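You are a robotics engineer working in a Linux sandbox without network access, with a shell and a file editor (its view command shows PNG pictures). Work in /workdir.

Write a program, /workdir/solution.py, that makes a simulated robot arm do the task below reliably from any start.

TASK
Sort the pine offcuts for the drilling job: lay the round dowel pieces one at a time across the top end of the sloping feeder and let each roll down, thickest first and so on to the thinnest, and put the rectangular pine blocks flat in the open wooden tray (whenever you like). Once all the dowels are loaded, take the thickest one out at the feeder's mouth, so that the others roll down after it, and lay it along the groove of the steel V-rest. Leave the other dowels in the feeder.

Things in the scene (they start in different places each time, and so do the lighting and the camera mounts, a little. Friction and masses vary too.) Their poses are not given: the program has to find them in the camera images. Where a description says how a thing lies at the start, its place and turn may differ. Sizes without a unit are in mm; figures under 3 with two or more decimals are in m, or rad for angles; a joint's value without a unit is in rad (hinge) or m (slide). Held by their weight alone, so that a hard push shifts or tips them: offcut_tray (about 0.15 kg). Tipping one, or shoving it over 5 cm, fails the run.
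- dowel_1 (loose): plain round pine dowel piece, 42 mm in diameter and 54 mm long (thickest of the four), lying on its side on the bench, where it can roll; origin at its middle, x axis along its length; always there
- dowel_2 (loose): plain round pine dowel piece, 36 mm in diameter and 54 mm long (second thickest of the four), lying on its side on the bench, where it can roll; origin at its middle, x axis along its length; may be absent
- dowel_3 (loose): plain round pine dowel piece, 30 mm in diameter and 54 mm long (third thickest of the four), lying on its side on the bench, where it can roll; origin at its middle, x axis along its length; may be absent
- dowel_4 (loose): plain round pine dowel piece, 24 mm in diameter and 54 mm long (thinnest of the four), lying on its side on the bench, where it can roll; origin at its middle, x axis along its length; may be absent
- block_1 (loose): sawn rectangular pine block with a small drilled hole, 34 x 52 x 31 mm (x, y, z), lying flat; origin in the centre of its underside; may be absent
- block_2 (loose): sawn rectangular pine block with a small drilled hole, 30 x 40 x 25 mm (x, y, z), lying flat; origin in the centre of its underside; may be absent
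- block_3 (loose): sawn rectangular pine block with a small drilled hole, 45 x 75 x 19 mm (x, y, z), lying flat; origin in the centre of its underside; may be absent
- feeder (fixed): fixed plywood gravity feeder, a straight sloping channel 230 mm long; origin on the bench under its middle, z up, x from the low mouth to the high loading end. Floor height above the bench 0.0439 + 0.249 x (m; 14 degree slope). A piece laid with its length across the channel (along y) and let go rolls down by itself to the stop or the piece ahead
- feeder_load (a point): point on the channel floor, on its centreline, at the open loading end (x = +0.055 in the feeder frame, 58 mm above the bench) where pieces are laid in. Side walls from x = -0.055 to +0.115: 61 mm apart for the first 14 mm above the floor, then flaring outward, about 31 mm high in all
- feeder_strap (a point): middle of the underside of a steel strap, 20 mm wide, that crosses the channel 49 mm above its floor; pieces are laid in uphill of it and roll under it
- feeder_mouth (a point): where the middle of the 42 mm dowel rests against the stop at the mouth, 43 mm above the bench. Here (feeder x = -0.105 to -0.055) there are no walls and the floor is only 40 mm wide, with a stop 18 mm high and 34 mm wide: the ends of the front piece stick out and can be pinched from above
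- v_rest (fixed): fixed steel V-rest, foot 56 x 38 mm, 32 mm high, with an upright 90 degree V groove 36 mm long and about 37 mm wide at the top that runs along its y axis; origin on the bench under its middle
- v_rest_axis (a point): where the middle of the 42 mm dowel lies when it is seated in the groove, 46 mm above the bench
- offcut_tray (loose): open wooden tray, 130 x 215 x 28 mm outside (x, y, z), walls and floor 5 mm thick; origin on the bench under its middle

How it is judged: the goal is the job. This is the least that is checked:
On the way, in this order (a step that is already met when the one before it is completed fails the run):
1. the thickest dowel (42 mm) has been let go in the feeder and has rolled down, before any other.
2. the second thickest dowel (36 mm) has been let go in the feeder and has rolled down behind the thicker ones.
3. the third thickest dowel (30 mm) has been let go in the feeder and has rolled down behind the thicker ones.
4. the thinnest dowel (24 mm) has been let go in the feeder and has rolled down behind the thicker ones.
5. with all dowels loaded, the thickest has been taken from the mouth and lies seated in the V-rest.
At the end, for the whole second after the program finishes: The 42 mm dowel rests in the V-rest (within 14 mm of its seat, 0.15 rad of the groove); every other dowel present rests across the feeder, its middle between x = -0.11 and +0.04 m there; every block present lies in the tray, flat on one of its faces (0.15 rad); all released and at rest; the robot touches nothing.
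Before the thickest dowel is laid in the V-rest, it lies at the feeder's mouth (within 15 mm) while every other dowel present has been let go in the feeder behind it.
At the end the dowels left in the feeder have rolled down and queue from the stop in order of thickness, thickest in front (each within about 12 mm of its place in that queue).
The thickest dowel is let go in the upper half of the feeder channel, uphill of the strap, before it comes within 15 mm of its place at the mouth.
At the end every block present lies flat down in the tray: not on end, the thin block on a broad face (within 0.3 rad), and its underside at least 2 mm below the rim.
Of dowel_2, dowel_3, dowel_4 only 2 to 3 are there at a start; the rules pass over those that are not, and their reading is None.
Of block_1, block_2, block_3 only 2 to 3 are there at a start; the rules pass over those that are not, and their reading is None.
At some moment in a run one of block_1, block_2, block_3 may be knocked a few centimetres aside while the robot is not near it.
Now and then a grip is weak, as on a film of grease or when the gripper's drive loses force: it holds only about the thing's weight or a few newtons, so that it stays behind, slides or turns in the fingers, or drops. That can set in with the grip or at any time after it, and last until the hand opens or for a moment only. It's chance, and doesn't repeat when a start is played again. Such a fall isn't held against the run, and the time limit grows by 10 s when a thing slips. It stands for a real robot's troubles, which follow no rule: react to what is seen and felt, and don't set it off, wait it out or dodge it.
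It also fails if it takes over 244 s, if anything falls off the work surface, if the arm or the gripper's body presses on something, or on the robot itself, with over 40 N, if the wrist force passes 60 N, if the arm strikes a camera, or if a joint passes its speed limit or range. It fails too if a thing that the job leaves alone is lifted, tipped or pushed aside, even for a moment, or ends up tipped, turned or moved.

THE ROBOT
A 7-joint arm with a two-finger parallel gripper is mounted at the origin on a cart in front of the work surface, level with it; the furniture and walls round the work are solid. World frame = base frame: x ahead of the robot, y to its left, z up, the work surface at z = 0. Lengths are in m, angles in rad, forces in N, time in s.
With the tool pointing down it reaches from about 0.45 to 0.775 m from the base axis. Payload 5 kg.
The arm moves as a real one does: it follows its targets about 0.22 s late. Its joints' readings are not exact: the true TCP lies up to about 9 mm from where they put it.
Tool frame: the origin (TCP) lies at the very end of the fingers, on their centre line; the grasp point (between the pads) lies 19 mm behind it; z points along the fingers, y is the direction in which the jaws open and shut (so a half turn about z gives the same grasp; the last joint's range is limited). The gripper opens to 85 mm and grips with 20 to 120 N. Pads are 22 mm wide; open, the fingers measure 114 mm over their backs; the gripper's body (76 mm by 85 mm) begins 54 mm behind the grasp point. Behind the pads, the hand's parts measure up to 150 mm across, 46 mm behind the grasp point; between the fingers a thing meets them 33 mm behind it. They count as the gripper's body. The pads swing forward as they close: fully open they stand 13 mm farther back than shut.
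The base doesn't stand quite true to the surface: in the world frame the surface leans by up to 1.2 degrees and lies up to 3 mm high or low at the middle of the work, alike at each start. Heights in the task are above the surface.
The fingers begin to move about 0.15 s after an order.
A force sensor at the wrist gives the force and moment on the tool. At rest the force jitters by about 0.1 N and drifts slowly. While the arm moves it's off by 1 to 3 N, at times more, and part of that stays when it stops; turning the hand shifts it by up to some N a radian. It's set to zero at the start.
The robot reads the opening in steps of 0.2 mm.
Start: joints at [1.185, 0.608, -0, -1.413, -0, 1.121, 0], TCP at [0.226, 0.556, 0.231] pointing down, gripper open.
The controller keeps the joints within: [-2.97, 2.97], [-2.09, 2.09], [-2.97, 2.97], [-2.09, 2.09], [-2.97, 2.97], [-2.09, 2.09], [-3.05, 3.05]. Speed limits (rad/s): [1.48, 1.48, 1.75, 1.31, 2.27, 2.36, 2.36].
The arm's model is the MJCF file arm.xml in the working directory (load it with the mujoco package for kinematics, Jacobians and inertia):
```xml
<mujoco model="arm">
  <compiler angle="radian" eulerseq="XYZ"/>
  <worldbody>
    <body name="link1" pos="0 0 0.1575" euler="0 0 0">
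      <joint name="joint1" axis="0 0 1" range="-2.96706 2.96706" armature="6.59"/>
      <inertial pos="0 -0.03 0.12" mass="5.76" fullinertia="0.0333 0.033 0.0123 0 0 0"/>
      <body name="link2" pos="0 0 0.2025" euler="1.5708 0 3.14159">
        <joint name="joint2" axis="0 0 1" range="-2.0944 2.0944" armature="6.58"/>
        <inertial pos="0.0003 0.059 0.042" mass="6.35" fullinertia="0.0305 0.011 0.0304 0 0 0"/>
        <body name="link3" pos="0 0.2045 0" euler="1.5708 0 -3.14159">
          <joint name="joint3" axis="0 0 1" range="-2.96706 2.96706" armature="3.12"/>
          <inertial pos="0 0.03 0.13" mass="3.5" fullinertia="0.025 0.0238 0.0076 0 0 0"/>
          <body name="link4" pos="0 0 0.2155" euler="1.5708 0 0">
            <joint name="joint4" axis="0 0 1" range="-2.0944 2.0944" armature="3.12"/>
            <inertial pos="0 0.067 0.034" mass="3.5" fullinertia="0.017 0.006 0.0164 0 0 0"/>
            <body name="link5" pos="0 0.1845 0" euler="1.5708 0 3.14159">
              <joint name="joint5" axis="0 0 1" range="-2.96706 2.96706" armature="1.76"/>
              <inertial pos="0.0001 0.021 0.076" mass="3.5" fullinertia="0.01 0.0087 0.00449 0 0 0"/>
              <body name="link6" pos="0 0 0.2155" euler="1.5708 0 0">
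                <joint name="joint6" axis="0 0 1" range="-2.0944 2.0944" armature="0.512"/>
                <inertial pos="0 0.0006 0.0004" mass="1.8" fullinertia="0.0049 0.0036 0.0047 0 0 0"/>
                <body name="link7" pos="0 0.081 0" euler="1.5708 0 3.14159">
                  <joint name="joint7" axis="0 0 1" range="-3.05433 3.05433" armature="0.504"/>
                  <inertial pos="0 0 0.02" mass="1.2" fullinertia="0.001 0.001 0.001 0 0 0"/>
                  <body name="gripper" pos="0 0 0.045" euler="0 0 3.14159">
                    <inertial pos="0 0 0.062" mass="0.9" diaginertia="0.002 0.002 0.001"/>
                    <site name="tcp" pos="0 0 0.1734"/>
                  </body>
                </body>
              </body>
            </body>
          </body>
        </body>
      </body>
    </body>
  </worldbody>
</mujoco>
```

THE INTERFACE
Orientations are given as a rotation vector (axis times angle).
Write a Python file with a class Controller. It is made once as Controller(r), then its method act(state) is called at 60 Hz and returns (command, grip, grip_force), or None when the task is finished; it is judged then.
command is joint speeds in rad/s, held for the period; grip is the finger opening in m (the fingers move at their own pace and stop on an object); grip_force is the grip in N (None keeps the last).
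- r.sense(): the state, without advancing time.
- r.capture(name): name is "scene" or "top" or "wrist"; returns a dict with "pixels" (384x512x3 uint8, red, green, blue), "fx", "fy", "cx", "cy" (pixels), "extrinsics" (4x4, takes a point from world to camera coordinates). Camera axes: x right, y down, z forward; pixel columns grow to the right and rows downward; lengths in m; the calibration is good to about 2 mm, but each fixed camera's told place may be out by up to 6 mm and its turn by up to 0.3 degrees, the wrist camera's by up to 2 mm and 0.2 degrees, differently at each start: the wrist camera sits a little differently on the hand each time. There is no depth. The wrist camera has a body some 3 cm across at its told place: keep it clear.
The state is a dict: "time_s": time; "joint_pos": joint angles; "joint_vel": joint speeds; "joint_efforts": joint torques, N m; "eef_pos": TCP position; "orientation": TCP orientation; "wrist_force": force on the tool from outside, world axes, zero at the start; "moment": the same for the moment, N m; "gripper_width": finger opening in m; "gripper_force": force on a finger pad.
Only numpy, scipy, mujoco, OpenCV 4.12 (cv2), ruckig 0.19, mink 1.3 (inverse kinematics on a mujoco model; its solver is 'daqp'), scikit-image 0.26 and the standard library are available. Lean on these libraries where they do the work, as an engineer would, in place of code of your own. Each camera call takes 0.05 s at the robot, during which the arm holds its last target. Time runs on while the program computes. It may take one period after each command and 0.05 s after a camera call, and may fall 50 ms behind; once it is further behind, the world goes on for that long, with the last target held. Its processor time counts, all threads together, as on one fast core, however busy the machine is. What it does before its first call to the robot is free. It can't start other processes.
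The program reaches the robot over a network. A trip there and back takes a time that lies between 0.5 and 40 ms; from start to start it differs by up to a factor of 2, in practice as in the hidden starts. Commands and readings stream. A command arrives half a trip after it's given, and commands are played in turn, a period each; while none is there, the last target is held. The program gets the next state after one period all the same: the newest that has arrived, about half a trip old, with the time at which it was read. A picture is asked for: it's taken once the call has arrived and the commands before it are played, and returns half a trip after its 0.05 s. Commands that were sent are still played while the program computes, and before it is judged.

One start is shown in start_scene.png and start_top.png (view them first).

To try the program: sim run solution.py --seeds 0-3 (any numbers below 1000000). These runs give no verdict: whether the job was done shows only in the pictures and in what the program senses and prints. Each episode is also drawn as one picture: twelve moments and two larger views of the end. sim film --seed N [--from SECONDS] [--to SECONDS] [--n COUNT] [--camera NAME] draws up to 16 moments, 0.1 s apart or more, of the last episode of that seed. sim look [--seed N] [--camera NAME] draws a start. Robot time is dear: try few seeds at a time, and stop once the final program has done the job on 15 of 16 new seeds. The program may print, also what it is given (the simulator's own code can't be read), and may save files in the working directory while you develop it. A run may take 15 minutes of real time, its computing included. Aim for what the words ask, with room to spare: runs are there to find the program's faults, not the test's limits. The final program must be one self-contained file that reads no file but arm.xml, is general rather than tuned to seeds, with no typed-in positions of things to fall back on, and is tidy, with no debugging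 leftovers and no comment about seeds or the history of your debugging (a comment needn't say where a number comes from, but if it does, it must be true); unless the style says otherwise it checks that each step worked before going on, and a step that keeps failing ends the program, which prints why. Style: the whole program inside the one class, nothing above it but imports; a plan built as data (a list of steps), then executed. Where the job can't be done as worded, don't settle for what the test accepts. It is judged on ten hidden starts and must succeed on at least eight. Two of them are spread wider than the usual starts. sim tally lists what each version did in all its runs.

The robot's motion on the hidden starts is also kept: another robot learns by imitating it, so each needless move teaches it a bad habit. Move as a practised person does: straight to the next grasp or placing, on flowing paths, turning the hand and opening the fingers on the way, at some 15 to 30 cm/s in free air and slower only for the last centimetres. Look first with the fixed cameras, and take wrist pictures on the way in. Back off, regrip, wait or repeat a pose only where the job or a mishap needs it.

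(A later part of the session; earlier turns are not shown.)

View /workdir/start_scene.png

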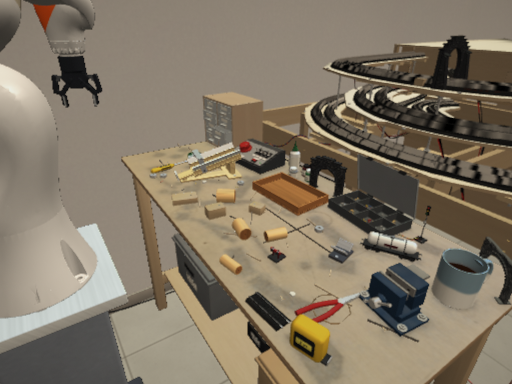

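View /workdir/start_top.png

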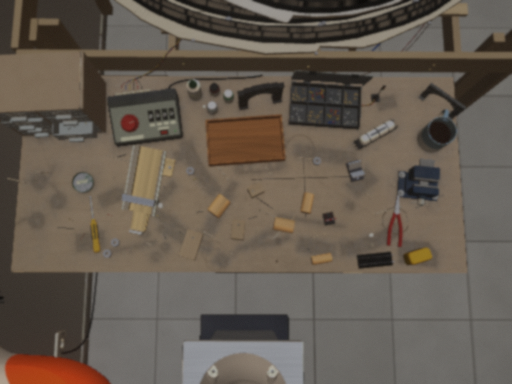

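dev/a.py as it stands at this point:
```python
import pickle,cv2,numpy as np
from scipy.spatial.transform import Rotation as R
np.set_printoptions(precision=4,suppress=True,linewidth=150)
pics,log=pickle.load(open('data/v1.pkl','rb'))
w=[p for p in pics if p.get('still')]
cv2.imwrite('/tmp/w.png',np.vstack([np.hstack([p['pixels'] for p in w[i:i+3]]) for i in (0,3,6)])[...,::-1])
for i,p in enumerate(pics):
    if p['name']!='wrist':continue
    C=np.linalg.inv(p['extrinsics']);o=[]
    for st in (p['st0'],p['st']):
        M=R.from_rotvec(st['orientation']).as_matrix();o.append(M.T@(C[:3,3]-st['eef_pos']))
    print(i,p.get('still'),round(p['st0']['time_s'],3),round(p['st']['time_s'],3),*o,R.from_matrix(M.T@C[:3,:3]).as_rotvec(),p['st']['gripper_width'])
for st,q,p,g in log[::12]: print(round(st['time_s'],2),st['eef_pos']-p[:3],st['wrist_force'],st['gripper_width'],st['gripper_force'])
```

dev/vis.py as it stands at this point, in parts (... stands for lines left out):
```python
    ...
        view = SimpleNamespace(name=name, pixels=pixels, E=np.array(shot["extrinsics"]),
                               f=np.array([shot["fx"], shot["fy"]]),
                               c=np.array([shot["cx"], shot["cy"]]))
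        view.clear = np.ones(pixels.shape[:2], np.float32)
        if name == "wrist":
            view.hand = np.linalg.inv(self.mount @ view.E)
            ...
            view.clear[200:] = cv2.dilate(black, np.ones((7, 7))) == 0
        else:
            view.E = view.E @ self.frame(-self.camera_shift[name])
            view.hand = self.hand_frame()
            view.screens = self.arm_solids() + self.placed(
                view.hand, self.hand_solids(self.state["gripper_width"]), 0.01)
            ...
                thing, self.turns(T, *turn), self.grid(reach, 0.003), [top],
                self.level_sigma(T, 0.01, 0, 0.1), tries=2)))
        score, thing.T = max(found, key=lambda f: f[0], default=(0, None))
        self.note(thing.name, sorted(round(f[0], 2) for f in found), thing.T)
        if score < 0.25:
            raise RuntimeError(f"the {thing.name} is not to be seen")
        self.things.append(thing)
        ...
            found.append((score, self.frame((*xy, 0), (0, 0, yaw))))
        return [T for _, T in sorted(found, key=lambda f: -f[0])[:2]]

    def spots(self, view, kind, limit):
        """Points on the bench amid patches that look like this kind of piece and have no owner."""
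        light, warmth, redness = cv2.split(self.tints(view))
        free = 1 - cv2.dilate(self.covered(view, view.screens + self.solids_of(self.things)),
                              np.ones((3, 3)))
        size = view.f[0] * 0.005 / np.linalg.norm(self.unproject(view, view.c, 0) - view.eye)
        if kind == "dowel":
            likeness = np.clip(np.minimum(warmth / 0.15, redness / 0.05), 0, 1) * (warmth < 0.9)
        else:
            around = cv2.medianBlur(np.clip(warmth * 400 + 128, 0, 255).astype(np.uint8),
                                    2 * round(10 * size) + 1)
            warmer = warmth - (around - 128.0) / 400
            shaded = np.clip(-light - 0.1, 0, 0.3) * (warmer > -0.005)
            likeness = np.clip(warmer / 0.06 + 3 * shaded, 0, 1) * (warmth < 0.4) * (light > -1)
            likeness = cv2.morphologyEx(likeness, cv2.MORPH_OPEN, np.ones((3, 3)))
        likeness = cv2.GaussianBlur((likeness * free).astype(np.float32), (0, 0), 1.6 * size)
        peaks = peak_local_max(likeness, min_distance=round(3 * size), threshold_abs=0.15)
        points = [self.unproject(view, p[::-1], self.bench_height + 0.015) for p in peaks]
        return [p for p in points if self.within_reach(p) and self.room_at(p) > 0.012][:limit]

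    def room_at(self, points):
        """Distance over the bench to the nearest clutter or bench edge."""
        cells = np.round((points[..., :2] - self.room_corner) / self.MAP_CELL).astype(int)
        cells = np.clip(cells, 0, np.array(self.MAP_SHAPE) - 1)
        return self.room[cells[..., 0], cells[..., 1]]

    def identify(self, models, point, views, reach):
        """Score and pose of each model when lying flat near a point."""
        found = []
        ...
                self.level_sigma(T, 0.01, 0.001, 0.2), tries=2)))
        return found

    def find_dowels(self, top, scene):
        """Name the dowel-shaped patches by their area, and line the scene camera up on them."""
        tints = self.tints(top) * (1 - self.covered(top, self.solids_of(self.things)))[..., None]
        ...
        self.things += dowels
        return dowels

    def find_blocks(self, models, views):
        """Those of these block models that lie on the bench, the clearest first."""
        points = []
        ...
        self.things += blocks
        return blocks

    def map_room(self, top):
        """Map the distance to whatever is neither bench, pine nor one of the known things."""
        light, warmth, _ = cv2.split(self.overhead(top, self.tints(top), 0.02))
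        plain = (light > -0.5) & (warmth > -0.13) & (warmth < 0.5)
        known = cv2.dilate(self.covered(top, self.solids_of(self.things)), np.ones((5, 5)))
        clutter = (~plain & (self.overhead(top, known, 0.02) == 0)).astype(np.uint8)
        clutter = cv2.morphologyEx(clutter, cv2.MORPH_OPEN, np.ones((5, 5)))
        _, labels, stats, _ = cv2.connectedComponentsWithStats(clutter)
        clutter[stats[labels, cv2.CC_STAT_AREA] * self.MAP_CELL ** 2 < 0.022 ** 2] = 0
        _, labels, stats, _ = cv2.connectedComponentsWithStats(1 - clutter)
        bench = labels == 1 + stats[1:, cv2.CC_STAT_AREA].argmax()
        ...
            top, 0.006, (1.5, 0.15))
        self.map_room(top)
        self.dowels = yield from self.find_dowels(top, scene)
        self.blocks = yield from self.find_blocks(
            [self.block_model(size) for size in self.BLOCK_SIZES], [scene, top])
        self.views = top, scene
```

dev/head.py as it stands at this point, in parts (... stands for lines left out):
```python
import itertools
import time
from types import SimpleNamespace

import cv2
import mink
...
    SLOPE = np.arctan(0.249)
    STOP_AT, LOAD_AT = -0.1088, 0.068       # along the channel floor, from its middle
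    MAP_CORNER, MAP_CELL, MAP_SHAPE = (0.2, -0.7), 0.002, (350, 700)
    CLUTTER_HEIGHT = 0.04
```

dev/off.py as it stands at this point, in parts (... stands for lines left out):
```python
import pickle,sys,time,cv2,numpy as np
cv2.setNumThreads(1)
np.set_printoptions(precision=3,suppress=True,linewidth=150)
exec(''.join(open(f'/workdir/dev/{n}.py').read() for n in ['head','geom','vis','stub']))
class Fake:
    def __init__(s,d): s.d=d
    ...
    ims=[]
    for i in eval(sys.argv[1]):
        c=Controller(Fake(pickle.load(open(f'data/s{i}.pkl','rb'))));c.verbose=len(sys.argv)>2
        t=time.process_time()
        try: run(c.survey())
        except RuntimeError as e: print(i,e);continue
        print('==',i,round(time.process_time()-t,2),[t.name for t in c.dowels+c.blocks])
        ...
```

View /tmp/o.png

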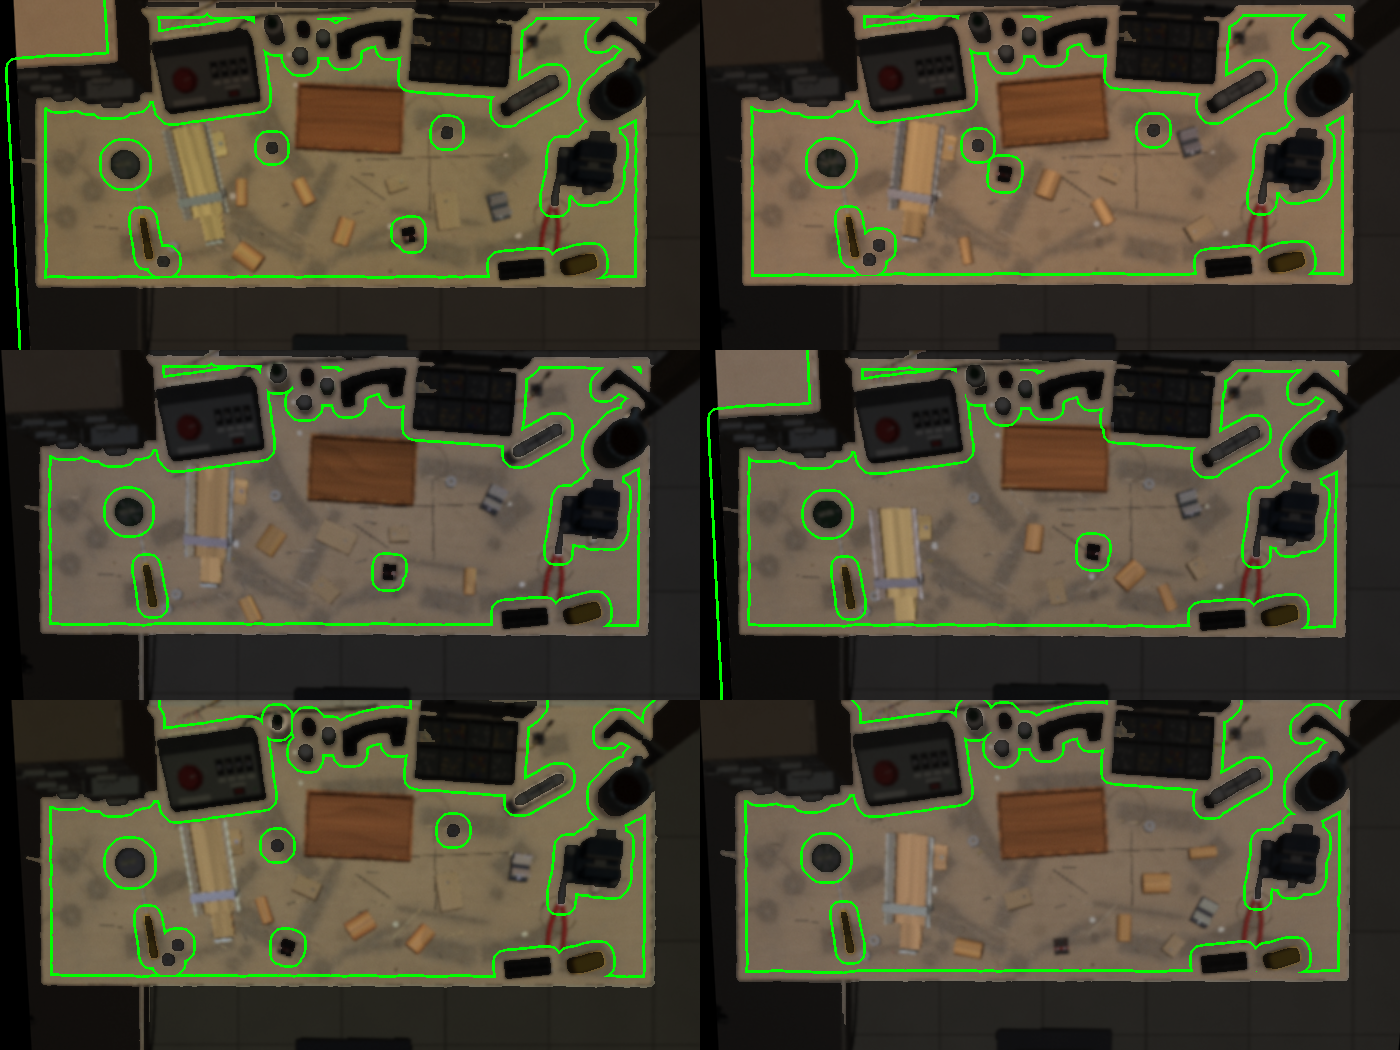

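```bash
cd /workdir; python - <<'E'
s=open('dev/vis.py').read()
s=s.replace('''        clutter = cv2.morphologyEx(clutter, cv2.MORPH_OPEN, np.ones((5, 5)))
''','''        for operation in (cv2.MORPH_CLOSE, cv2.MORPH_OPEN):
            clutter = cv2.morphologyEx(clutter, operation, np.ones((5, 5)))
''').replace("< 0.022 ** 2","< 0.025 ** 2").replace("(light > -0.5) & (warmth > -0.13)","(light > -0.42) & (warmth > -0.13)")
a=s.index('    def spots(self');b=s.index('    def room_at')
s=s[:a]+'''    def spots(self, view, kind, limit):
        """Points amid patches that look like this kind of piece and have no known owner."""
        light, warmth, redness = cv2.split(self.tints(view))
        known = view.screens + self.solids_of(self.others(self.tray))
        free = view.clear * (1 - cv2.dilate(self.covered(view, known), np.ones((3, 3))))
        tray = cv2.dilate(self.covered(view, self.solids_of([self.tray])), np.ones((3, 3)))
        size = view.f[0] * 0.005 / np.linalg.norm(self.unproject(view, view.c, 0) - view.eye)
        if kind == "dowel":
            likeness = np.clip(np.minimum(warmth / 0.15, redness / 0.05), 0, 1)
        else:
            around = cv2.medianBlur(np.clip(warmth * 400 + 128, 0, 255).astype(np.uint8),
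                                    2 * round(10 * size) + 1)
            warmer = warmth - (around - 128.0) / 400
            shaded = np.clip(-light - 0.1, 0, 0.3) * (warmer > -0.005)
            likeness = np.where(tray, warmth > -0.03, np.clip(warmer / 0.06 + 3 * shaded, 0, 1))
        likeness = likeness * free * (warmth < 0.45) * (light > -1)
        likeness = cv2.morphologyEx(likeness.astype(np.float32), cv2.MORPH_OPEN, np.ones((3, 3)))
        peaks = peak_local_max(cv2.GaussianBlur(likeness, (0, 0), 1.6 * size),
                               min_distance=round(3 * size), threshold_abs=0.15)
        points = [self.unproject(view, p[::-1], self.bench_height + 0.015) for p in peaks]
        return [p for p in points if self.within_reach(p) and self.room_at(p) > 0.02][:limit]

'''+s[b:]
a=s.index('    def identify');b=s.index('    def find_dowels')
s=s[:a]+'''    def in_tray(self, point):
        local = self.apply(np.linalg.inv(self.tray.T), point)
        return (np.abs(local[:2]) < np.array(self.TRAY_SIZE[:2]) / 2 - self.TRAY_WALL).all()

    def find_near(self, piece, point, views, reach, tumbled=False):
        """Score and pose of a piece on the bench or the tray's floor near a point. A tumbled piece
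        may have any side up."""
        floor = self.tray.T[2, 3] + self.TRAY_WALL if self.in_tray(point) else self.bench_height
        stances = [(0, 0, 0), (0, np.pi / 2, 0), (np.pi / 2, 0, 0)]
        found = []
        for stance in stances[:1 if not tumbled else 2 if piece.kind == "dowel" else 3]:
            T = self.frame(point, stance)
            T[2, 3] = floor + self.rest_height(piece, T)
            round_top = piece.kind == "dowel" and any(stance)
            close = views[0].name == "wrist"
            found.append((yield from self.search(
                piece, self.turns(T, 0 if round_top else 1.5, 0.125 if close else 0.185),
                self.grid(reach, 0.0025 if close else 0.003), views,
                self.level_sigma(T, 0.01, 0.003 if close else 0.001, 0.2), tries=2)))
        return max(found, key=lambda f: f[0])

'''+s[b:]
a=s.index('    def find_blocks');b=s.index('    def map_room')
s=s[:a]+'''    def find_blocks(self, views):
        """Add the blocks that lie on the bench and are not yet known."""
        known = [block.name for block in self.blocks]
        models = [m for m in map(self.block_model, self.BLOCK_SIZES) if m.name not in known]
        points, found = [], []
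        for view in views if models else ():
            for point in self.spots(view, "block", 6):
                if not self.in_tray(point) and all(np.linalg.norm(point - p) > 0.018 for p in points):
                    points.append(point)
        for point, piece in itertools.product(points, models):
            if all(score < 0.6 or np.linalg.norm(T[:3, 3] - point) > 0.03 or other is not piece
                   for score, T, other in found):
                found.append((*(yield from self.find_near(piece, point, views, 0.024)), piece))
        for score, T, piece in sorted(found, key=lambda f: -f[0]):
            apart = all(piece.name != b.name and np.linalg.norm(b.T[:2, 3] - T[:2, 3]) > 0.035
                        for b in self.blocks)
            if apart: self.note("block?", piece.name, score, T, self.room_at(self.apply(T, piece.points)).min())
            if score > 0.45 and apart and self.room_at(self.apply(T, piece.points)).min() > 0.005:
                piece.T = T
                self.blocks.append(piece)
                self.things.append(piece)

'''+s[b:]
s=s.replace('''        self.blocks = yield from self.find_blocks(
            [self.block_model(size) for size in self.BLOCK_SIZES], [scene, top])
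        self.views = top, scene
''','''        yield from self.find_blocks([scene, top])
        self.note("views", top, scene)
''')
s=s.replace('''        self.note(thing.name, sorted(round(f[0], 2) for f in found), thing.T)
''','''        self.note(thing.name, sorted(round(f[0], 2) for f in found), thing.T)
''')
s=s.replace("view.hand = self.hand_frame()","view.hand = self.hand()")
s=s.replace('''        view.clear = np.ones(''','''        self.note("shot", shot)
        view.clear = np.ones(''')
open('dev/vis.py','w').write(s)
s=open('dev/head.py').read()
s=s.replace('''    CLUTTER_HEIGHT = 0.04
''','''    CLUTTER_HEIGHT = 0.04
    DOWN = np.diag([1.0, -1.0, -1.0, 1.0])
    JOINT_SPEEDS = np.array([1.48, 1.48, 1.75, 1.31, 2.27, 2.36, 2.36])
    CRUISE, CREEP = 0.28, 0.022
    GRIP_FORCE = 40.0
    ATTEMPTS = 5

    def __init__(self, r):
        cv2.setNumThreads(1)
        self.model = mujoco.MjModel.from_xml_path("arm.xml")
        self.data = mujoco.MjData(self.model)
        self.arm = mink.Configuration(self.model)
        self.reach_task = mink.FrameTask("tcp", "site", position_cost=1.0, orientation_cost=0.5)
        self.elbow_task = mink.PostureTask(self.model, [0, 0, 0.02, 0, 0, 0, 0])
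        self.elbow_task.set_target(np.zeros(7))
        self.limits = [mink.ConfigurationLimit(self.model, min_distance_from_limits=0.03)]
        self.profile = ruckig.Ruckig(6, self.DT)
        self.path, self.next_point = ruckig.InputParameter(6), ruckig.OutputParameter(6)
        self.path.max_acceleration = [1.0, 1.0, 1.2, 5.0, 2.5, 2.5]
        self.path.max_jerk = [8.0, 8.0, 10.0, 40.0, 20.0, 20.0]

        self.robot = r
        self.state = r.sense()
        self.mount = np.linalg.inv(r.capture("wrist")["extrinsics"] @ self.hand())
        self.arm.update(self.state["joint_pos"])
        self.halt()
        self.grip = 0.085
        self.forces = deque(maxlen=20)
        self.things, self.dowels, self.blocks, self.queue = [], [], [], []
        self.held = self.in_hand = self.held_width = self.check = None
        self.camera_shift = {"top": np.zeros(3), "scene": np.zeros(3)}
        self.bench_height = 0.0
        self.job = self.run()

    def act(self, state):
        self.state, self.resumed = state, time.process_time()
        self.forces.append(state["wrist_force"])
        self.note("tick")
        if next(self.job, "finished") == "finished":
            return None
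        return self.joint_speeds(), self.grip, self.GRIP_FORCE
''').replace("import time\n","import time\nfrom collections import deque\n")
open('dev/head.py','w').write(s)
E
cat > dev/plan.py <<'E'
    # ---------------------------------------------------------------- the plan

    @staticmethod
    def step(action, piece=None):
        return SimpleNamespace(action=action, piece=piece, done=False, failures=0)

    def make_plan(self):
        """Dowels by thickness, then the blocks starting next to the feeder, then the V-rest."""
        blocks = sorted(self.blocks, key=lambda b: np.linalg.norm(b.T[:2, 3] - self.feeder.T[:2, 3]))
        return ([self.step(self.load, dowel) for dowel in self.dowels]
                + [self.step(self.stow, block) for block in blocks]
                + [self.step(self.seat, self.dowels[0]), self.step(self.inspect)])

    def run(self):
        """Survey, plan, and work on the first open step until none is left."""
        try:
            yield from self.survey()
        except RuntimeError as mishap:
            print(f"Stopped: {mishap}")
            return
        self.plan = self.make_plan()
        while step := next((s for s in self.plan if not s.done), None):
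            self.note("step", step.action.__name__, step.piece and step.piece.name)
            try:
                for _ in step.action(step.piece):
                    yield
                    yield from self.supervise()
                step.done = True
            except RuntimeError as mishap:
                step = next(s for s in self.plan if not s.done)
                step.failures += 1
                print(f"{self.state['time_s']:.1f} s, {step.action.__name__}: {mishap}")
                if step.failures >= self.ATTEMPTS:
                    print("Stopped: this step keeps failing")
                    break
                self.brake()
        else:
            print("Done")
        yield from self.until(lambda: not self.moving())

    def supervise(self):
        """Watch the grip, and check the last placing once it is due, while the hand moves on."""
        if self.held is not None and self.state["gripper_width"] < self.held_width - 0.005:
            piece = self.let_go()
            piece.lost = True
            raise RuntimeError(f"the {piece.name} slipped out")
        if self.check and self.state["time_s"] >= self.check.due:
            check, self.check = self.check, None
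            if not (yield from check.test(check.piece)):
                check.piece.lost, check.step.done = True, False
                raise RuntimeError(f"the {check.piece.name} is not in its place")

    def check_later(self, test, piece, delay):
        step = next(s for s in self.plan if not s.done)
        self.check = SimpleNamespace(test=test, piece=piece, step=step, due=self.state["time_s"] + delay)

    def load(self, dowel):
        """Lay a dowel across the top end of the feeder and let it roll down."""
        if dowel in self.queue:
            self.queue.remove(dowel)
        if dowel.lost:
            yield from self.relocate(dowel)
        if self.held is not None or not self.is_at(dowel, self.queue_pose(dowel), 0.012):
            yield from self.fetch(dowel, self.heading(self.feeder.T) + np.pi / 2, self.fit_for_feeder)
            yield from self.put(self.feeder, self.hand_at_feeder, opening=0.012)
            dowel.T = self.queue_pose(dowel)
            self.check_later(self.rolled_down, dowel, 0.75)
        self.queue.append(dowel)

    def stow(self, block):
        """Lay a block flat in the tray."""
        if block.lost:
            yield from self.relocate(block)
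        if self.held is not None or not self.is_stowed(block):
            yield from self.fetch(block, None, lambda: True)
            slot = yield from self.free_slot()
            yield from self.put(self.tray, lambda: self.hand_to_lay(self.tray.T @ slot), opening=0.008)
            self.check_later(self.lies_in_tray, block, 0.3)

    def seat(self, dowel):
        """Take the thickest dowel from the feeder's mouth and lay it in the V-rest."""
        if dowel.lost:
            yield from self.relocate(dowel)
        if self.held is not None or not self.is_at(dowel, self.seat_pose(), 0.008):
            yield from self.fetch(dowel, None, lambda: abs(self.held_pose()[2, 0]) < 0.6)
            if dowel in self.queue:
                self.queue.remove(dowel)
                for k, other in enumerate(self.queue):
                    other.T = self.queue_pose(other, self.queue[:k])
            yield from self.put(self.rest, lambda: self.hand_to_lay(self.seat_pose()), opening=0.018)
            self.check_later(self.lies_in_rest, dowel, 0.4)

    def inspect(self, _):
        """See that the queue has moved up and that no block was overlooked."""
        yield from self.until(lambda: self.check is None and not self.moving())
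        views = [self.look("scene"), self.look("top")]
        known = len(self.blocks)
        yield from self.find_blocks(views)
        if len(self.blocks) > known:
            self.plan[-1:-1] = [self.step(self.stow, block) for block in self.blocks[known:]]
            raise RuntimeError("a block is still on the bench")
        front = self.queue[0]
        score, T = yield from self.search(front, [front.T], self.grid(0.009, 0.003), views[1:],
                                          self.level_sigma(front.T, 0.005, 0, 0.05))
        self.note("front", score, (T - front.T)[:3, 3])
        if score < 0.3:
            raise RuntimeError(f"the {front.name} is not at the feeder's mouth")

    # ---------------------------------------------------------------- where things belong

    def channel_pose(self, dowel, along):
        """Pose of a dowel that lies across the channel this far up the slope."""
        centre = self.apply(self.feeder.T @ self.feeder.channel, np.array([along, 0, dowel.size[1] / 2]))
        return self.frame(centre, (0, 0, self.heading(self.feeder.T) + np.pi / 2))

    def queue_pose(self, dowel, ahead=None):
        radii = np.array([d.size[1] / 2 for d in (self.queue if ahead is None else ahead) + [dowel]])
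        return self.channel_pose(dowel, self.STOP_AT + radii[0] + 2 * np.sqrt(radii[1:] * radii[:-1]).sum())

    def seat_pose(self):
        return self.rest.T @ self.frame((0, 0, self.SEAT_HEIGHT), (0, 0, np.pi / 2))

    @staticmethod
    def is_at(dowel, T, tolerance):
        return np.linalg.norm(dowel.T[:3, 3] - T[:3, 3]) < tolerance and abs(dowel.T[:3, 0] @ T[:3, 0]) > 0.98

    @staticmethod
    def lies_well(piece, T):
        """A dowel is on its side; a block is on neither an end nor a thin edge."""
        if piece.kind == "dowel":
            return abs(T[2, 0]) < 0.7
        return piece.size[np.abs(T[2, :3]).argmax()] < 0.036

    def is_stowed(self, block):
        underside = block.T[2, 3] - self.rest_height(block, block.T) - self.tray.T[2, 3]
        return (all(self.in_tray(p) for p in self.apply(block.T, self.corners(block.size / 2 - 0.003)))
                and self.lies_well(block, block.T) and np.abs(block.T[2, :3]).max() > 0.99
                and underside < self.TRAY_WALL + 0.01)

    def rolled_down(self, dowel):
        view = self.look("wrist")
        score, T = yield from self.find_in_channel(dowel, view, [0])
        self.note("rolled", score, (T - dowel.T)[:3, 3])
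        return score > 0.3 and self.is_at(dowel, T, 0.012)

    def lies_in_tray(self, block):
        found = yield from self.sight(block, self.look("wrist"), 0.008, lean=0.05)
        return found and self.is_stowed(block)

    def lies_in_rest(self, dowel):
        found = yield from self.sight(dowel, self.look("wrist"), 0.008, lean=0.05)
        return found and self.is_at(dowel, self.seat_pose(), 0.01)

    # ---------------------------------------------------------------- keeping track with the wrist camera

    def sight(self, thing, view, reach, lean=0.0):
        """Correct a thing's pose from a wrist picture. Returns whether it was seen."""
        fixture = thing.kind == "fixture"
        turn = (0.03, 0.03) if thing.radius > 0.1 else (0.1, 0.1) if thing.sighted else (0.2, 0.1)
        height = 0.002 if thing.sighted else 0.005
        score, T = yield from self.search(
            thing, self.turns(thing.T, *turn), self.grid(reach, 0.002), [view],
            self.level_sigma(thing.T, 0.01, height, 0.1, 0.004 if thing.radius > 0.1 else lean))
        error = (T - thing.T)[:3, 3]
        self.note("sight", thing.name, score, error * 1000, T[:3, 3], self.heading(T))
        if score < (0.35 if fixture else 0.5):
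            return False
        if not thing.sighted and thing.kind != "block":
            self.shift_survey(error)
        if thing is self.feeder:
            for dowel in self.queue:
                dowel.T = T @ np.linalg.inv(thing.T) @ dowel.T
        thing.T, thing.sighted = T, True
        return True

    def shift_survey(self, error):
        """What the fixed cameras got wrong about one thing, they got wrong about the others."""
        for thing in self.things:
            if not thing.sighted:
                thing.T = self.frame(error) @ thing.T
        self.room_corner = self.room_corner + error[:2]
        self.bench_height += error[2]
        self.camera_shift = {name: shift + error for name, shift in self.camera_shift.items()}

    def sight_piece(self, piece, view, reach):
        """As sight, but a piece that has been moved a few centimetres is found as well."""
        if np.linalg.norm(piece.T[:2, 3] - self.feeder.T[:2, 3]) < 0.16:
            yield from self.sight(self.feeder, view, 0.008 if self.feeder.sighted else 0.02)
        if (yield from self.sight(piece, view, reach)):
            return
        score, T = yield from self.find_near(piece, piece.T[:3, 3], [view], 0.06)
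        self.note("wide", score, T)
        if score < 0.6:
            piece.lost = True
            raise RuntimeError(f"the {piece.name} is not where it was")
        piece.T, piece.sighted = T, True

    def sight_held(self, view):
        """Measure how the held piece sits between the fingers; it may have slid or turned."""
        T = view.hand @ self.in_hand
        axes = np.abs(self.in_hand[1, :3]) > 0.7
        sigma = np.concatenate([np.where(axes, 0.002, 0.004), np.where(axes, 0.1, 0.01)])
        score, fitted = yield from self.search(self.held, [T], self.grid(0, 1), [view], sigma)
        first = score
        if score < 0.6:
            poses = [T @ self.frame(rotvec=self.in_hand[1, :3] * angle) for angle in np.linspace(-0.9, 0.9, 19)]
            shifts = self.grid(0.015, 0.0015, view.hand[:3, [0, 2]].T) + 0.008 * view.hand[:3, 2]
            again = yield from self.search(self.held, poses, shifts, [view], sigma, tries=3)
            if again[0] > score + 0.08:
                score, fitted = again
        self.note("held", first, score, (np.linalg.inv(view.hand) @ (fitted - T))[:3, 3] * 1000, Rotation.from_matrix(T[:3, :3].T @ fitted[:3, :3]).as_rotvec())
        if score > 0.45:
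            self.in_hand = np.linalg.inv(view.hand) @ fitted

    def find_in_channel(self, dowel, view, skews):
        """Score and pose of a dowel anywhere along the feeder's floor, from its place in the queue up."""
        T = self.queue_pose(dowel, [d for d in self.queue if d is not dowel and d.size[1] > dowel.size[1]])
        slope, across = (self.feeder.T @ self.feeder.channel)[:3, :2].T
        top = (self.channel_pose(dowel, 0.1) - T)[:3, 3] @ slope
        found = []
        for along in np.arange(0, top, 0.02):
            start = self.frame(along * slope) @ T
            shifts = self.grid(0.01, 0.002, (slope, 0.5 * across))
            found.append((yield from self.search(dowel, [self.turned(start, skew) for skew in skews], shifts,
                                                 [view], self.level_sigma(T, 0.005, 0.001, 0.1))))
            if found[0][0] > 0.45:
                break
        return max(found, key=lambda f: f[0])

    def find_lost(self, piece, views):
        """The best match for a piece that may have gone anywhere."""
        hints = [piece.T[:3, 3]] + [p for view in views for p in self.spots(view, piece.kind, 3)]
        found = []
        for point in hints:
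            found.append((yield from self.find_near(piece, point, views, 0.024, tumbled=True)))
            if found[-1][0] > 0.72:
                return found[-1]
        if piece.kind == "dowel":
            found.append((yield from self.find_in_channel(piece, views[-1], np.linspace(-0.45, 0.45, 7))))
            T = self.seat_pose()
            found.append((yield from self.search(piece, [T], self.grid(0.012, 0.002), views,
                                                 self.level_sigma(T, 0.005, 0.002, 0.1, 0.05))))
        return max(found, key=lambda f: f[0])

    def relocate(self, piece):
        """Look for a lost piece: from above where it was, then with the fixed cameras, and last
        with the arm out of their way."""
        above = self.commanded()
        above[2, 3] = max(above[2, 3], self.safe_height(above[:3, 3], above[:3, 3]) + 0.02, 0.12)
        aside = self.commanded()
        aside[:3, 3] = (self.feeder if piece.T[1, 3] < 0.1 else self.rest).T[:3, 3] + (0, 0, 0.2)
        for pose, cameras in ((above, ["wrist"]), (above, ["scene", "top"]), (aside, ["scene", "top"])):
            yield from self.travel(pose, 0.01)
            self.grip = 0.07
            yield from self.until(lambda: not self.moving())
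            score, T = yield from self.find_lost(piece, [self.look(name) for name in cameras])
            self.note("relocate", cameras, score, T, T[2, :3])
            if score > (0.58 if cameras == ["wrist"] else 0.48):
                piece.T, piece.lost, piece.sighted = T, False, True
                return
        raise RuntimeError(f"the {piece.name} is not to be found")

    # ---------------------------------------------------------------- choosing grasps and places

    def hand_cloud(self, width):
        """Points on the hand's surface, in the tool frame, the fingers' first."""
        points = []
        for T, half in self.hand_solids(width):
            ticks = [np.linspace(-h, h, int(h / 0.006) + 2) for h in half]
            box = np.stack(np.meshgrid(*ticks), -1).reshape(-1, 3)
            points.append(self.apply(T, box[np.isclose(np.abs(box), half).any(1)]))
        return np.vstack(points)

    def clearance(self, cloud, hand, piece, enough):
        """The least gap between these hand points and anything but the piece, here and on the way in."""
        solids = self.solids_of([t for t in self.others(piece)
                                 if np.linalg.norm(t.T[:2, 3] - hand[:2, 3]) < t.radius + 0.11])
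        gap = np.inf
        for back in (0, 0.02, 0.04):
            points = self.apply(hand, cloud - (0, 0, back))
            over = points[:, 2] - self.bench_height - self.CLUTTER_HEIGHT
            gap = min(gap, np.hypot(self.room_at(points), np.maximum(over, 0)).min())
            if solids:
                gap = min(gap, self.distance(points[over < 0.09], solids).min(initial=np.inf))
            if gap < enough:
                break
        return gap

    def reachable(self, hand):
        wrist = hand[:3, 3] - 0.2994 * hand[:3, 2]
        return (0.425 < np.linalg.norm(wrist - (0, 0, 0.36)) < 0.8
                and abs(self.coordinates(hand)[3] - np.arctan2(wrist[1], wrist[0])) < 2.75)

    def level_axes(self, piece):
        """Indices of a piece's two most level axes."""
        return np.sort(np.abs(piece.T[2, :3]).argsort()[:2])

    def grasp_pose(self, piece, grasp):
        """Hand pose for a grasp, with the fingertips as low as is safe."""
        closing = piece.T[:3, grasp.axis]
        yaw = np.arctan2(closing[1], closing[0]) + grasp.turn
        hand = self.from_coordinates([0, 0, 0, yaw, grasp.roll, grasp.pitch])
        dip = (grasp.opening / 2 + 0.008) * abs(hand[2, 1]) + 0.011 * abs(hand[2, 0])
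        depth = min((self.rest_height(piece, piece.T) - 0.005 - dip) / -hand[2, 2], 0.014)
        hand[:3, 3] = piece.T[:3, 3] + (depth + self.setback(grasp.width)) * hand[:3, 2]
        return hand if depth > 0.002 else None

    def grasp_options(self, piece):
        """(cost, grasp) for the ways to take a piece. One that stands on end is taken at a slant,
        so that the opposite slant lays it down."""
        standing = not self.lies_well(piece, piece.T)
        for axis, turn, slack in itertools.product(self.level_axes(piece), (-np.pi / 2, np.pi / 2), (0.022, 0.012)):
            width = piece.size[axis]
            by_ends = piece.kind == "dowel" and axis == 0
            cost = 0.5 * (slack < 0.02) + (6 * (by_ends != (piece in self.queue)) if piece.kind == "dowel" else 50 * width)
            tilts = [(0, pitch) for pitch in ((-0.75, 0.75) if standing else (0, -0.25, 0.25, -0.5, 0.5))]
            if piece.kind == "dowel" and not by_ends and not standing:
                tilts = [(roll, 0) for roll in (0, -0.12, 0.12, -0.25, 0.25)]
            for roll, pitch in tilts if width < 0.06 else ():
                yield cost + 6 * abs(roll + pitch), SimpleNamespace(
                    axis=axis, turn=turn, roll=roll, pitch=pitch, width=width, opening=width + slack)

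    def choose_grasp(self, piece, next_yaw):
        """The plainest grasp with the least turning that leaves room round the hand."""
        options = []
        for cost, grasp in self.grasp_options(piece):
            hand = self.grasp_pose(piece, grasp)
            if hand is not None and self.reachable(hand):
                yaw = self.coordinates(hand)[3]
                turning = abs(yaw - self.path.current_position[3]) + (0 if next_yaw is None else abs(yaw - next_yaw))
                options.append((cost + 0.4 * turning, grasp, hand))
            yield from self.share_time()
        best_gap, best = 0.0, None
        for _, grasp, hand in sorted(options, key=lambda o: o[0]):
            gap = self.clearance(self.hand_cloud(grasp.opening), hand, piece, best_gap)
            if gap > best_gap:
                best_gap, best = gap, grasp
            if gap > 0.005:
                break
            yield from self.share_time()
        self.note("grasp", best, best_gap)
        if best is None:
            raise RuntimeError(f"there is no room to grasp the {piece.name}")
        return best

    def held_pose(self):
        return self.hand() @ self.in_hand

    def fit_for_feeder(self):
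        """Only a dowel held square across its round fits between the walls with the fingers."""
        return abs(self.in_hand[0, 0]) > 0.93

    def aligned(self, hand, own, wanted, centre):
        """The least turn of the hand that brings a direction fixed in it onto the wanted one (either
        way round), placed so that the held piece's middle is at the centre."""
        now = hand[:3, :3] @ own
        turn = Rotation.align_vectors(wanted * np.sign(now @ wanted), now)[0]
        hand = self.frame(rotvec=turn.as_rotvec()) @ hand
        hand[:3, 3] = centre - hand[:3, :3] @ self.in_hand[:3, 3]
        return hand

    def hand_at_feeder(self):
        """Square to the sloping floor, with the camera where it sees the channel on the way out."""
        T = self.channel_pose(self.held, self.LOAD_AT)
        hand = self.feeder.T @ self.feeder.channel @ self.frame(rotvec=(0, 0, np.pi / 2)) @ self.DOWN
        return self.aligned(hand, self.in_hand[:3, 0], T[:3, 0], T[:3, 3])

    def held_axes(self):
        """The held piece's direction that is to end up vertical, and one to lie along a heading,
        in the tool frame."""
        axes = self.in_hand[:3, :3].T
        if self.held.kind == "dowel":
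            return None, axes[0]
        closing = np.abs(axes[:, 1]).argmax()
        ups = [k for k in range(3) if k != closing and self.held.size[k] < 0.036]
        return axes[max(ups, key=lambda k: abs(axes[k, 2]))], axes[closing]

    def hand_to_lay(self, T):
        """Hand pose that lays the held piece level at T, turning the hand least. T's x axis gives a
        dowel's length, or the direction in which a block is gripped."""
        up, level = self.held_axes()
        hands = []
        for flip in (0, np.pi):
            yaw = self.heading(T) + flip - (np.pi / 2 if abs(level[1]) > 0.7 else 0)
            hand = self.from_coordinates([0, 0, 0, yaw, 0, 0])
            own, wanted = (level, T[:3, 0]) if up is None else (up, T[:3, 2])
            hands.append(self.aligned(hand, own, wanted, T[:3, 3]))
        return min(hands, key=lambda h: abs(self.coordinates(h)[3] - self.path.current_position[3])
                   + 10 * (not self.reachable(h)))

    def lying_height(self):
        up, _ = self.held_axes()
        return self.held.size[1] / 2 if up is None else np.abs(up @ self.in_hand[:3, :3]) @ self.held.size / 2

    def free_slot(self):
        """A pose in the tray's frame for the held block, packed towards one end of the tray."""
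        block, height = self.held, self.TRAY_WALL + self.lying_height()
        stowed = [b for b in self.others(block) if b.kind == "block" and self.in_tray(b.T[:3, 3])]
        first = (stowed[0].T if stowed else self.hand())[:3, 3]
        to_tray = np.linalg.inv(self.tray.T)
        end, near = np.sign(self.apply(to_tray, first)[1]), np.sign(to_tray[0, 3])
        body = self.apply(self.in_hand, block.points)
        cloud = self.hand_cloud(self.held_width + 0.008)
        low = np.vstack([body, cloud[cloud[:, 2] > -0.03]])
        solids = self.solids_of([self.tray] + stowed)[1:]
        options = []
        for yaw in (0, np.pi / 2):
            hand = self.hand_to_lay(self.tray.T @ self.frame((0, 0, height), (0, 0, yaw)))
            turning = abs(self.coordinates(hand)[3] - self.path.current_position[3])
            options += [(-end * y - 0.5 * near * x + 0.03 * turning, (x, y, height), yaw, hand)
                        for x in np.linspace(-0.036, 0.036, 7) for y in np.linspace(-0.072, 0.072, 19)]
        for margin in (0.008, 0.003):
            for _, place, yaw, centred in sorted(options, key=lambda o: o[0]):
                hand = self.frame(self.tray.T[:3, :2] @ place[:2]) @ centred
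                if (self.distance(self.apply(hand, low), solids).min() > margin and self.reachable(hand)
                        and self.clearance(cloud, hand, self.tray, margin) >= margin):
                    return self.frame(place, (0, 0, yaw))
                yield from self.share_time()
        raise RuntimeError("there is no room left in the tray")

    def clear_spot(self):
        """A pose on the bench close by where the held piece can be taken from any side."""
        _, level = self.held_axes()
        hand = self.hand()
        points = self.grid(0.25, 0.01) + (*hand[:2, 3], self.bench_height + self.lying_height())
        room = np.minimum(self.distance(points, self.solids_of(self.others(None))), self.room_at(points))
        merit = np.minimum(room, 0.065) - 0.08 * np.linalg.norm(points - hand[:3, 3], axis=1)
        merit[np.abs(np.hypot(points[:, 0], points[:, 1]) - 0.59) > 0.11] = -1
        yaw = self.coordinates(hand)[3] + (np.pi / 2 if abs(level[1]) > 0.7 else 0)
        return self.frame(points[merit.argmax()], (0, 0, yaw))

    # ---------------------------------------------------------------- picking and placing

    def fetch(self, piece, next_yaw, held_well):
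        """Get a piece into the hand. If the only possible grasp won't do for what comes next, set
        the piece down in the clear and take it again."""
        for _ in range(3):
            if self.held is None:
                yield from self.pick(piece, next_yaw)
            if self.level_grasp and held_well():
                return
            spot = self.clear_spot()
            yield from self.put(None, lambda: self.hand_to_lay(spot), opening=0.014)
        raise RuntimeError(f"no usable hold on the {piece.name}")

    def pick(self, piece, next_yaw):
        grasp = yield from self.choose_grasp(piece, next_yaw)
        standoff = 2 * self.rest_height(piece, piece.T)
        yield from self.travel(self.hover(self.grasp_pose(piece, grasp), 0.085), 0.06, grasp.opening)
        yield from self.until(lambda: self.check is None)
        yield from self.sight_piece(piece, self.look("wrist"), 0.01 if piece.sighted else 0.024)
        grasp = yield from self.choose_grasp(piece, next_yaw)
        self.grip = grasp.opening
        yield from self.close_in(self.grasp_pose(piece, grasp), standoff + 0.008)
        before = piece.T
        yield from self.sight_piece(piece, self.look("wrist"), 0.006)
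        if np.linalg.norm((piece.T - before)[:2, 3]) > 0.008:
            raise RuntimeError(f"the {piece.name} has moved")
        goal = self.grasp_pose(piece, grasp)
        short = yield from self.descend(goal, 0.0, 6.0)
        if short > 0.006:
            yield from self.back_off(0.05)
            raise RuntimeError(f"the fingers were stopped above the {piece.name}")
        self.grip = 0.0
        width = yield from self.fingers_shut()
        self.note("gripped", width, self.state["gripper_force"], self.state["wrist_force"])
        if abs(width - grasp.width) > 0.003:
            self.grip = grasp.opening
            yield from self.pause(0.35)
            yield from self.back_off(0.07)
            piece.lost = True
            raise RuntimeError(f"the fingers closed to {width * 1000:.0f} mm on the {piece.name}")
        self.held, self.held_width = piece, width
        self.level_grasp = piece.kind == "dowel" or self.lies_well(piece, piece.T)
        self.in_hand = np.linalg.inv(self.hand()) @ piece.T
        self.in_hand[1, 3] = 0
        if piece in self.queue:
            normal = (self.feeder.T @ self.feeder.channel)[:3, 2]
            self.aim(self.frame(0.045 * normal) @ self.commanded(), 0.12)
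            yield from self.until(lambda: self.remaining() < 0.02)

    def put(self, fixture, target, opening):
        """Carry the held piece to the hand pose target(), set it down by feel and withdraw."""
        yield from self.travel(self.hover(target(), 0.06), 0.06 if fixture else 0.15)
        view = self.look("wrist")
        seen = not fixture or (yield from self.sight(fixture, view, 0.008 if fixture.sighted else 0.02))
        yield from self.sight_held(view)
        yield from self.close_in(target(), 0.035)
        view = self.look("wrist")
        if fixture:
            seen |= yield from self.sight(fixture, view, 0.004 if seen else 0.02)
        yield from self.sight_held(view)
        if not seen:
            raise RuntimeError(f"the {fixture.name} is not to be seen")
        if fixture is self.feeder and not self.fit_for_feeder():
            raise RuntimeError(f"the {self.held.name} has turned in the fingers")
        short = yield from self.descend(target(), 0.006, 2.5)
        if short > 0.008:
            yield from self.back_off(0.05)
            raise RuntimeError(f"the {self.held.name} was stopped above its place")
        wide = min(self.state["gripper_width"] + opening, 0.085)
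        self.let_go()
        self.grip = wide
        yield from self.until(lambda: self.state["gripper_width"] > wide - opening + 0.002, 1.0)
        yield from self.back_off(0.07)

    def let_go(self):
        piece, self.held = self.held, None
        piece.T = self.hand() @ self.in_hand
        if piece.kind == "dowel":
            piece.T = self.frame(piece.T[:3, 3], (0, 0, self.heading(piece.T)))
        return piece

    def fingers_shut(self):
        """Wait for the closing fingers to stop, and return the opening."""
        widths = deque(maxlen=5)
        start = self.state["time_s"]
        while True:
            yield
            widths.append(self.state["gripper_width"])
            waited = self.state["time_s"] - start
            if waited > 0.3 and np.ptp(widths) < 0.0003 or waited > 1.5:
                return widths[-1]

    # ---------------------------------------------------------------- moving

    def hand(self):
        return self.frame(self.state["eef_pos"], self.state["orientation"])

    def commanded(self):
        return self.from_coordinates(self.path.current_position)

    def from_coordinates(self, pose):
        return self.frame(pose[:3], Rotation.from_euler("ZXY", pose[3:]).as_rotvec()) @ self.DOWN

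    def coordinates(self, hand):
        """Yaw is counted from the arm's own direction, which keeps the last joint in its range."""
        yaw, roll, pitch = Rotation.from_matrix((hand @ self.DOWN)[:3, :3]).as_euler("ZXY")
        azimuth = np.arctan2(hand[1, 3], hand[0, 3])
        return np.array([*hand[:3, 3], azimuth + (yaw - azimuth + np.pi) % (2 * np.pi) - np.pi, roll, pitch])

    def aim(self, hand, speed=CRUISE, rise_first=False):
        """Head for a new goal; the motion under way blends into it."""
        self.path.target_position = self.coordinates(hand)
        modes = [ruckig.Synchronization.Time] * 6
        if rise_first:
            modes[2] = ruckig.Synchronization.No
        self.path.per_dof_synchronization = modes
        self.set_speed(speed)

    def set_speed(self, speed):
        way = np.subtract(self.path.target_position[:3], self.path.current_position[:3])
        share = (np.abs(way).max() + 1e-9) / (np.linalg.norm(way) + 1e-9)
        self.path.max_velocity = [speed * share] * 3 + [1.6, 0.7, 0.7]

    def halt(self):
        """Put the target where the hand is now."""
        self.path.current_position = self.coordinates(self.hand())
        self.path.current_velocity = self.path.current_acceleration = [0.0] * 6
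        self.aim(self.hand())

    def brake(self):
        self.aim(self.from_coordinates(self.path.current_position + 0.15 * np.array(self.path.current_velocity)))

    def joint_speeds(self):
        self.profile.update(self.path, self.next_point)
        self.next_point.pass_to_input(self.path)
        self.reach_task.set_target(mink.SE3.from_matrix(self.commanded()))
        speeds = mink.solve_ik(self.arm, [self.reach_task, self.elbow_task], self.DT, "daqp",
                               damping=1e-6, limits=self.limits)
        speeds /= max(1.0, np.abs(speeds / self.JOINT_SPEEDS).max() / 0.85)
        self.arm.integrate_inplace(speeds, self.DT)
        return speeds

    def remaining(self):
        """How far the target still has to go; the hand itself trails behind it."""
        return np.linalg.norm(np.subtract(self.path.target_position[:3], self.path.current_position[:3]))

    def moving(self):
        return np.abs((self.path.target_position - self.coordinates(self.hand())) * (1, 1, 1, .1, .1, .1)).max() > 0.0015

    def until(self, condition, timeout=8.0):
        deadline = self.state["time_s"] + timeout
        while not condition() and self.state["time_s"] < deadline:
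            yield

    def pause(self, duration):
        yield from self.until(lambda: False, duration)

    def safe_height(self, a, b):
        """Lowest TCP height at which the hand and its load pass over everything from a to b."""
        tops = np.vstack([self.apply(t.T, t.points if t.kind == "fixture" else self.corners(t.size / 2))
                          for t in self.others(None)])
        way = (b - a)[:2]
        along = np.clip((tops[:, :2] - a[:2]) @ way / (way @ way + 1e-9), 0, 1)
        aside = np.linalg.norm(tops[:, :2] - a[:2] - along[:, None] * way, axis=1)
        heights = (tops[:, 2] - 0.035 * (aside > 0.055))[aside < 0.09]
        hang = 0.0 if self.held is None else max(self.in_hand[2, 3] + self.rest_height(self.held, self.in_hand), 0)
        return heights.max(initial=self.bench_height + self.CLUTTER_HEIGHT) + 0.02 + hang

    def hover(self, goal, back):
        """The pose on the goal's line of approach, at least this far back, that clears everything."""
        rise = self.safe_height(goal[:3, 3], goal[:3, 3]) - goal[2, 3]
        return goal @ self.frame((0, 0, -max(back, rise / -goal[2, 2])))

    def travel(self, goal, arrival, opening=None):
        """Up, over and down to a goal in one sweep; returns when the hand is this near to it."""
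        start, end = self.commanded(), goal[:3, 3]
        clear = self.safe_height(start[:3, 3], start[:3, 3])
        if start[2, 3] < clear - 0.02:
            self.aim(start @ self.frame((0, 0, (clear + 0.02 - start[2, 3]) / start[2, 2])), 0.22)
            yield from self.until(lambda: self.path.current_position[2] > clear - 0.02)
        over = goal.copy()
        over[2, 3] = max(end[2], self.safe_height(start[:3, 3], end))
        self.aim(over, rise_first=over[2, 3] > self.path.current_position[2])
        yield from self.until(lambda: self.hand()[2, 3] > clear - 0.015)
        if opening:
            self.grip = opening
        yield from self.until(lambda: self.safe_height(self.commanded()[:3, 3], end) < end[2] + 0.003
                              or self.remaining() < 0.02)
        self.aim(goal, rise_first=end[2] > self.path.current_position[2])
        yield from self.until(lambda: np.linalg.norm(self.hand()[:3, 3] - end) < arrival
                              and abs(self.coordinates(self.hand())[3] - self.path.target_position[3]) < 0.6)

    def off_line(self, hand, goal):
        """How far a hand pose is from the goal's line of approach, turn included."""
        local = np.linalg.inv(goal) @ hand
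        return np.linalg.norm(local[:2, 3]) + 0.06 * np.linalg.norm(cv2.Rodrigues(local[:3, :3])[0])

    def close_in(self, goal, standoff):
        """Swing onto the goal's line of approach and start down it; returns a little above the standoff."""
        self.aim(self.hover(goal, standoff + 0.03))
        yield from self.until(lambda: self.off_line(self.commanded(), goal) < 0.012)
        near = goal @ self.frame((0, 0, -standoff))
        self.aim(near, 0.12)
        yield from self.until(lambda: self.off_line(self.hand(), goal) < 0.012
                              and np.linalg.norm((self.hand() - near)[:3, 3]) < 0.04)

    def descend(self, goal, beyond, touch):
        """Go down the line of approach, slowing for the last centimetre, to a little beyond the goal
        or until the hand feels this force. Returns how far short of the goal it stopped."""
        down = goal[:3, 2]
        ahead = (goal - self.commanded())[:3, 3] @ down
        self.aim(goal @ self.frame((0, 0, -max(ahead - 0.012, 0.02))), 0.12)
        yield from self.until(lambda: self.off_line(self.commanded(), goal) < 0.002)
        self.aim(goal @ self.frame((0, 0, beyond)))
        rest, deadline = np.median(self.forces, axis=0), self.state["time_s"] + 5
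        while True:
            self.set_speed(np.clip(self.CREEP + 5 * (self.remaining() - beyond - 0.007), self.CREEP, 0.15))
            yield
            short = (goal - self.hand())[:3, 3] @ down
            push = (rest - self.state["wrist_force"]) @ down
            if push > touch + 3 * (short > 0.008):
                self.halt()
                break
            if push < 1.5:
                rest = np.median(self.forces, axis=0)
            if short < 0.0015 - beyond or self.state["time_s"] > deadline:
                break
        self.note("descend", short * 1000, push, self.off_line(self.hand(), goal) * 1000)
        return short

    def back_off(self, distance):
        """Start straight back along the fingers; returns once the next move may blend in."""
        self.aim(self.commanded() @ self.frame((0, 0, -distance)), 0.22)
        yield from self.until(lambda: self.remaining() < 0.6 * distance)
E
cat > dev/note.py <<'E'

    def note(self, *a):
        import pickle
        if not hasattr(self, 'dbg'): self.dbg = dict(shots=[], log=[]); np.set_printoptions(precision=3, suppress=True, linewidth=170)
        if a[0] == 'tick':
            self.dbg['log'].append((self.state, list(self.path.current_position), self.grip)); return
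        if a[0] == 'shot':
            self.dbg['shots'].append((a[1], self.state, [(t.name, t.T.copy()) for t in self.things], self.held and (self.held.name, self.in_hand.copy()))); return
        if a[0] == 'views': self.views = a[1:]; return
        if a[0] == 'end':
            pickle.dump(self.dbg, open(f'/workdir/data/run{time.time():.2f}.pkl', 'wb')); return
        if getattr(self, 'verbose', 1):
            print(f"{self.state['time_s']:.2f} #{len(self.dbg['shots']) - 1}", *[x[:3, 3] if getattr(x, 'shape', 0) == (4, 4) and x[3, 3] == 1 else round(float(x), 4) if isinstance(x, (float, np.floating)) else [y if isinstance(y, str) else float(y) for y in x] if isinstance(x, list) else {k: round(float(v), 3) for k, v in vars(x).items()} if isinstance(x, SimpleNamespace) else x for x in a])
E
sed -i 's/^        if next(self.job, "finished") == "finished":/&\n            self.note("end")/' dev/head.py
cat > dev/build.sh <<'E'
cd /workdir; cat dev/head.py <(sed '$!b' dev/plan.py) <(echo) dev/geom.py dev/vis.py | sed -e :a -e '/^\n*$/{$d;N;ba' -e '}' > dev/full.py
cat dev/full.py dev/note.py > debug.py
grep -v 'self\.note(' dev/full.py > solution.py
E
bash dev/build.sh
python - <<'E'
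s=open('dev/off.py').read()
s=s.replace("exec(''.join(open(f'/workdir/dev/{n}.py').read() for n in ['head','geom','vis','stub']))","exec(open('/workdir/debug.py').read())")
s=s.replace("        t=time.process_time()\n","        t=time.process_time();c.resumed=1e9\n")
open('dev/off.py','w').write(s)
E
export OMP_NUM_THREADS=1 OPENBLAS_NUM_THREADS=1; python dev/off.py "range(16)" v | grep -E "==|block\?|feeder|V-rest|width"
```

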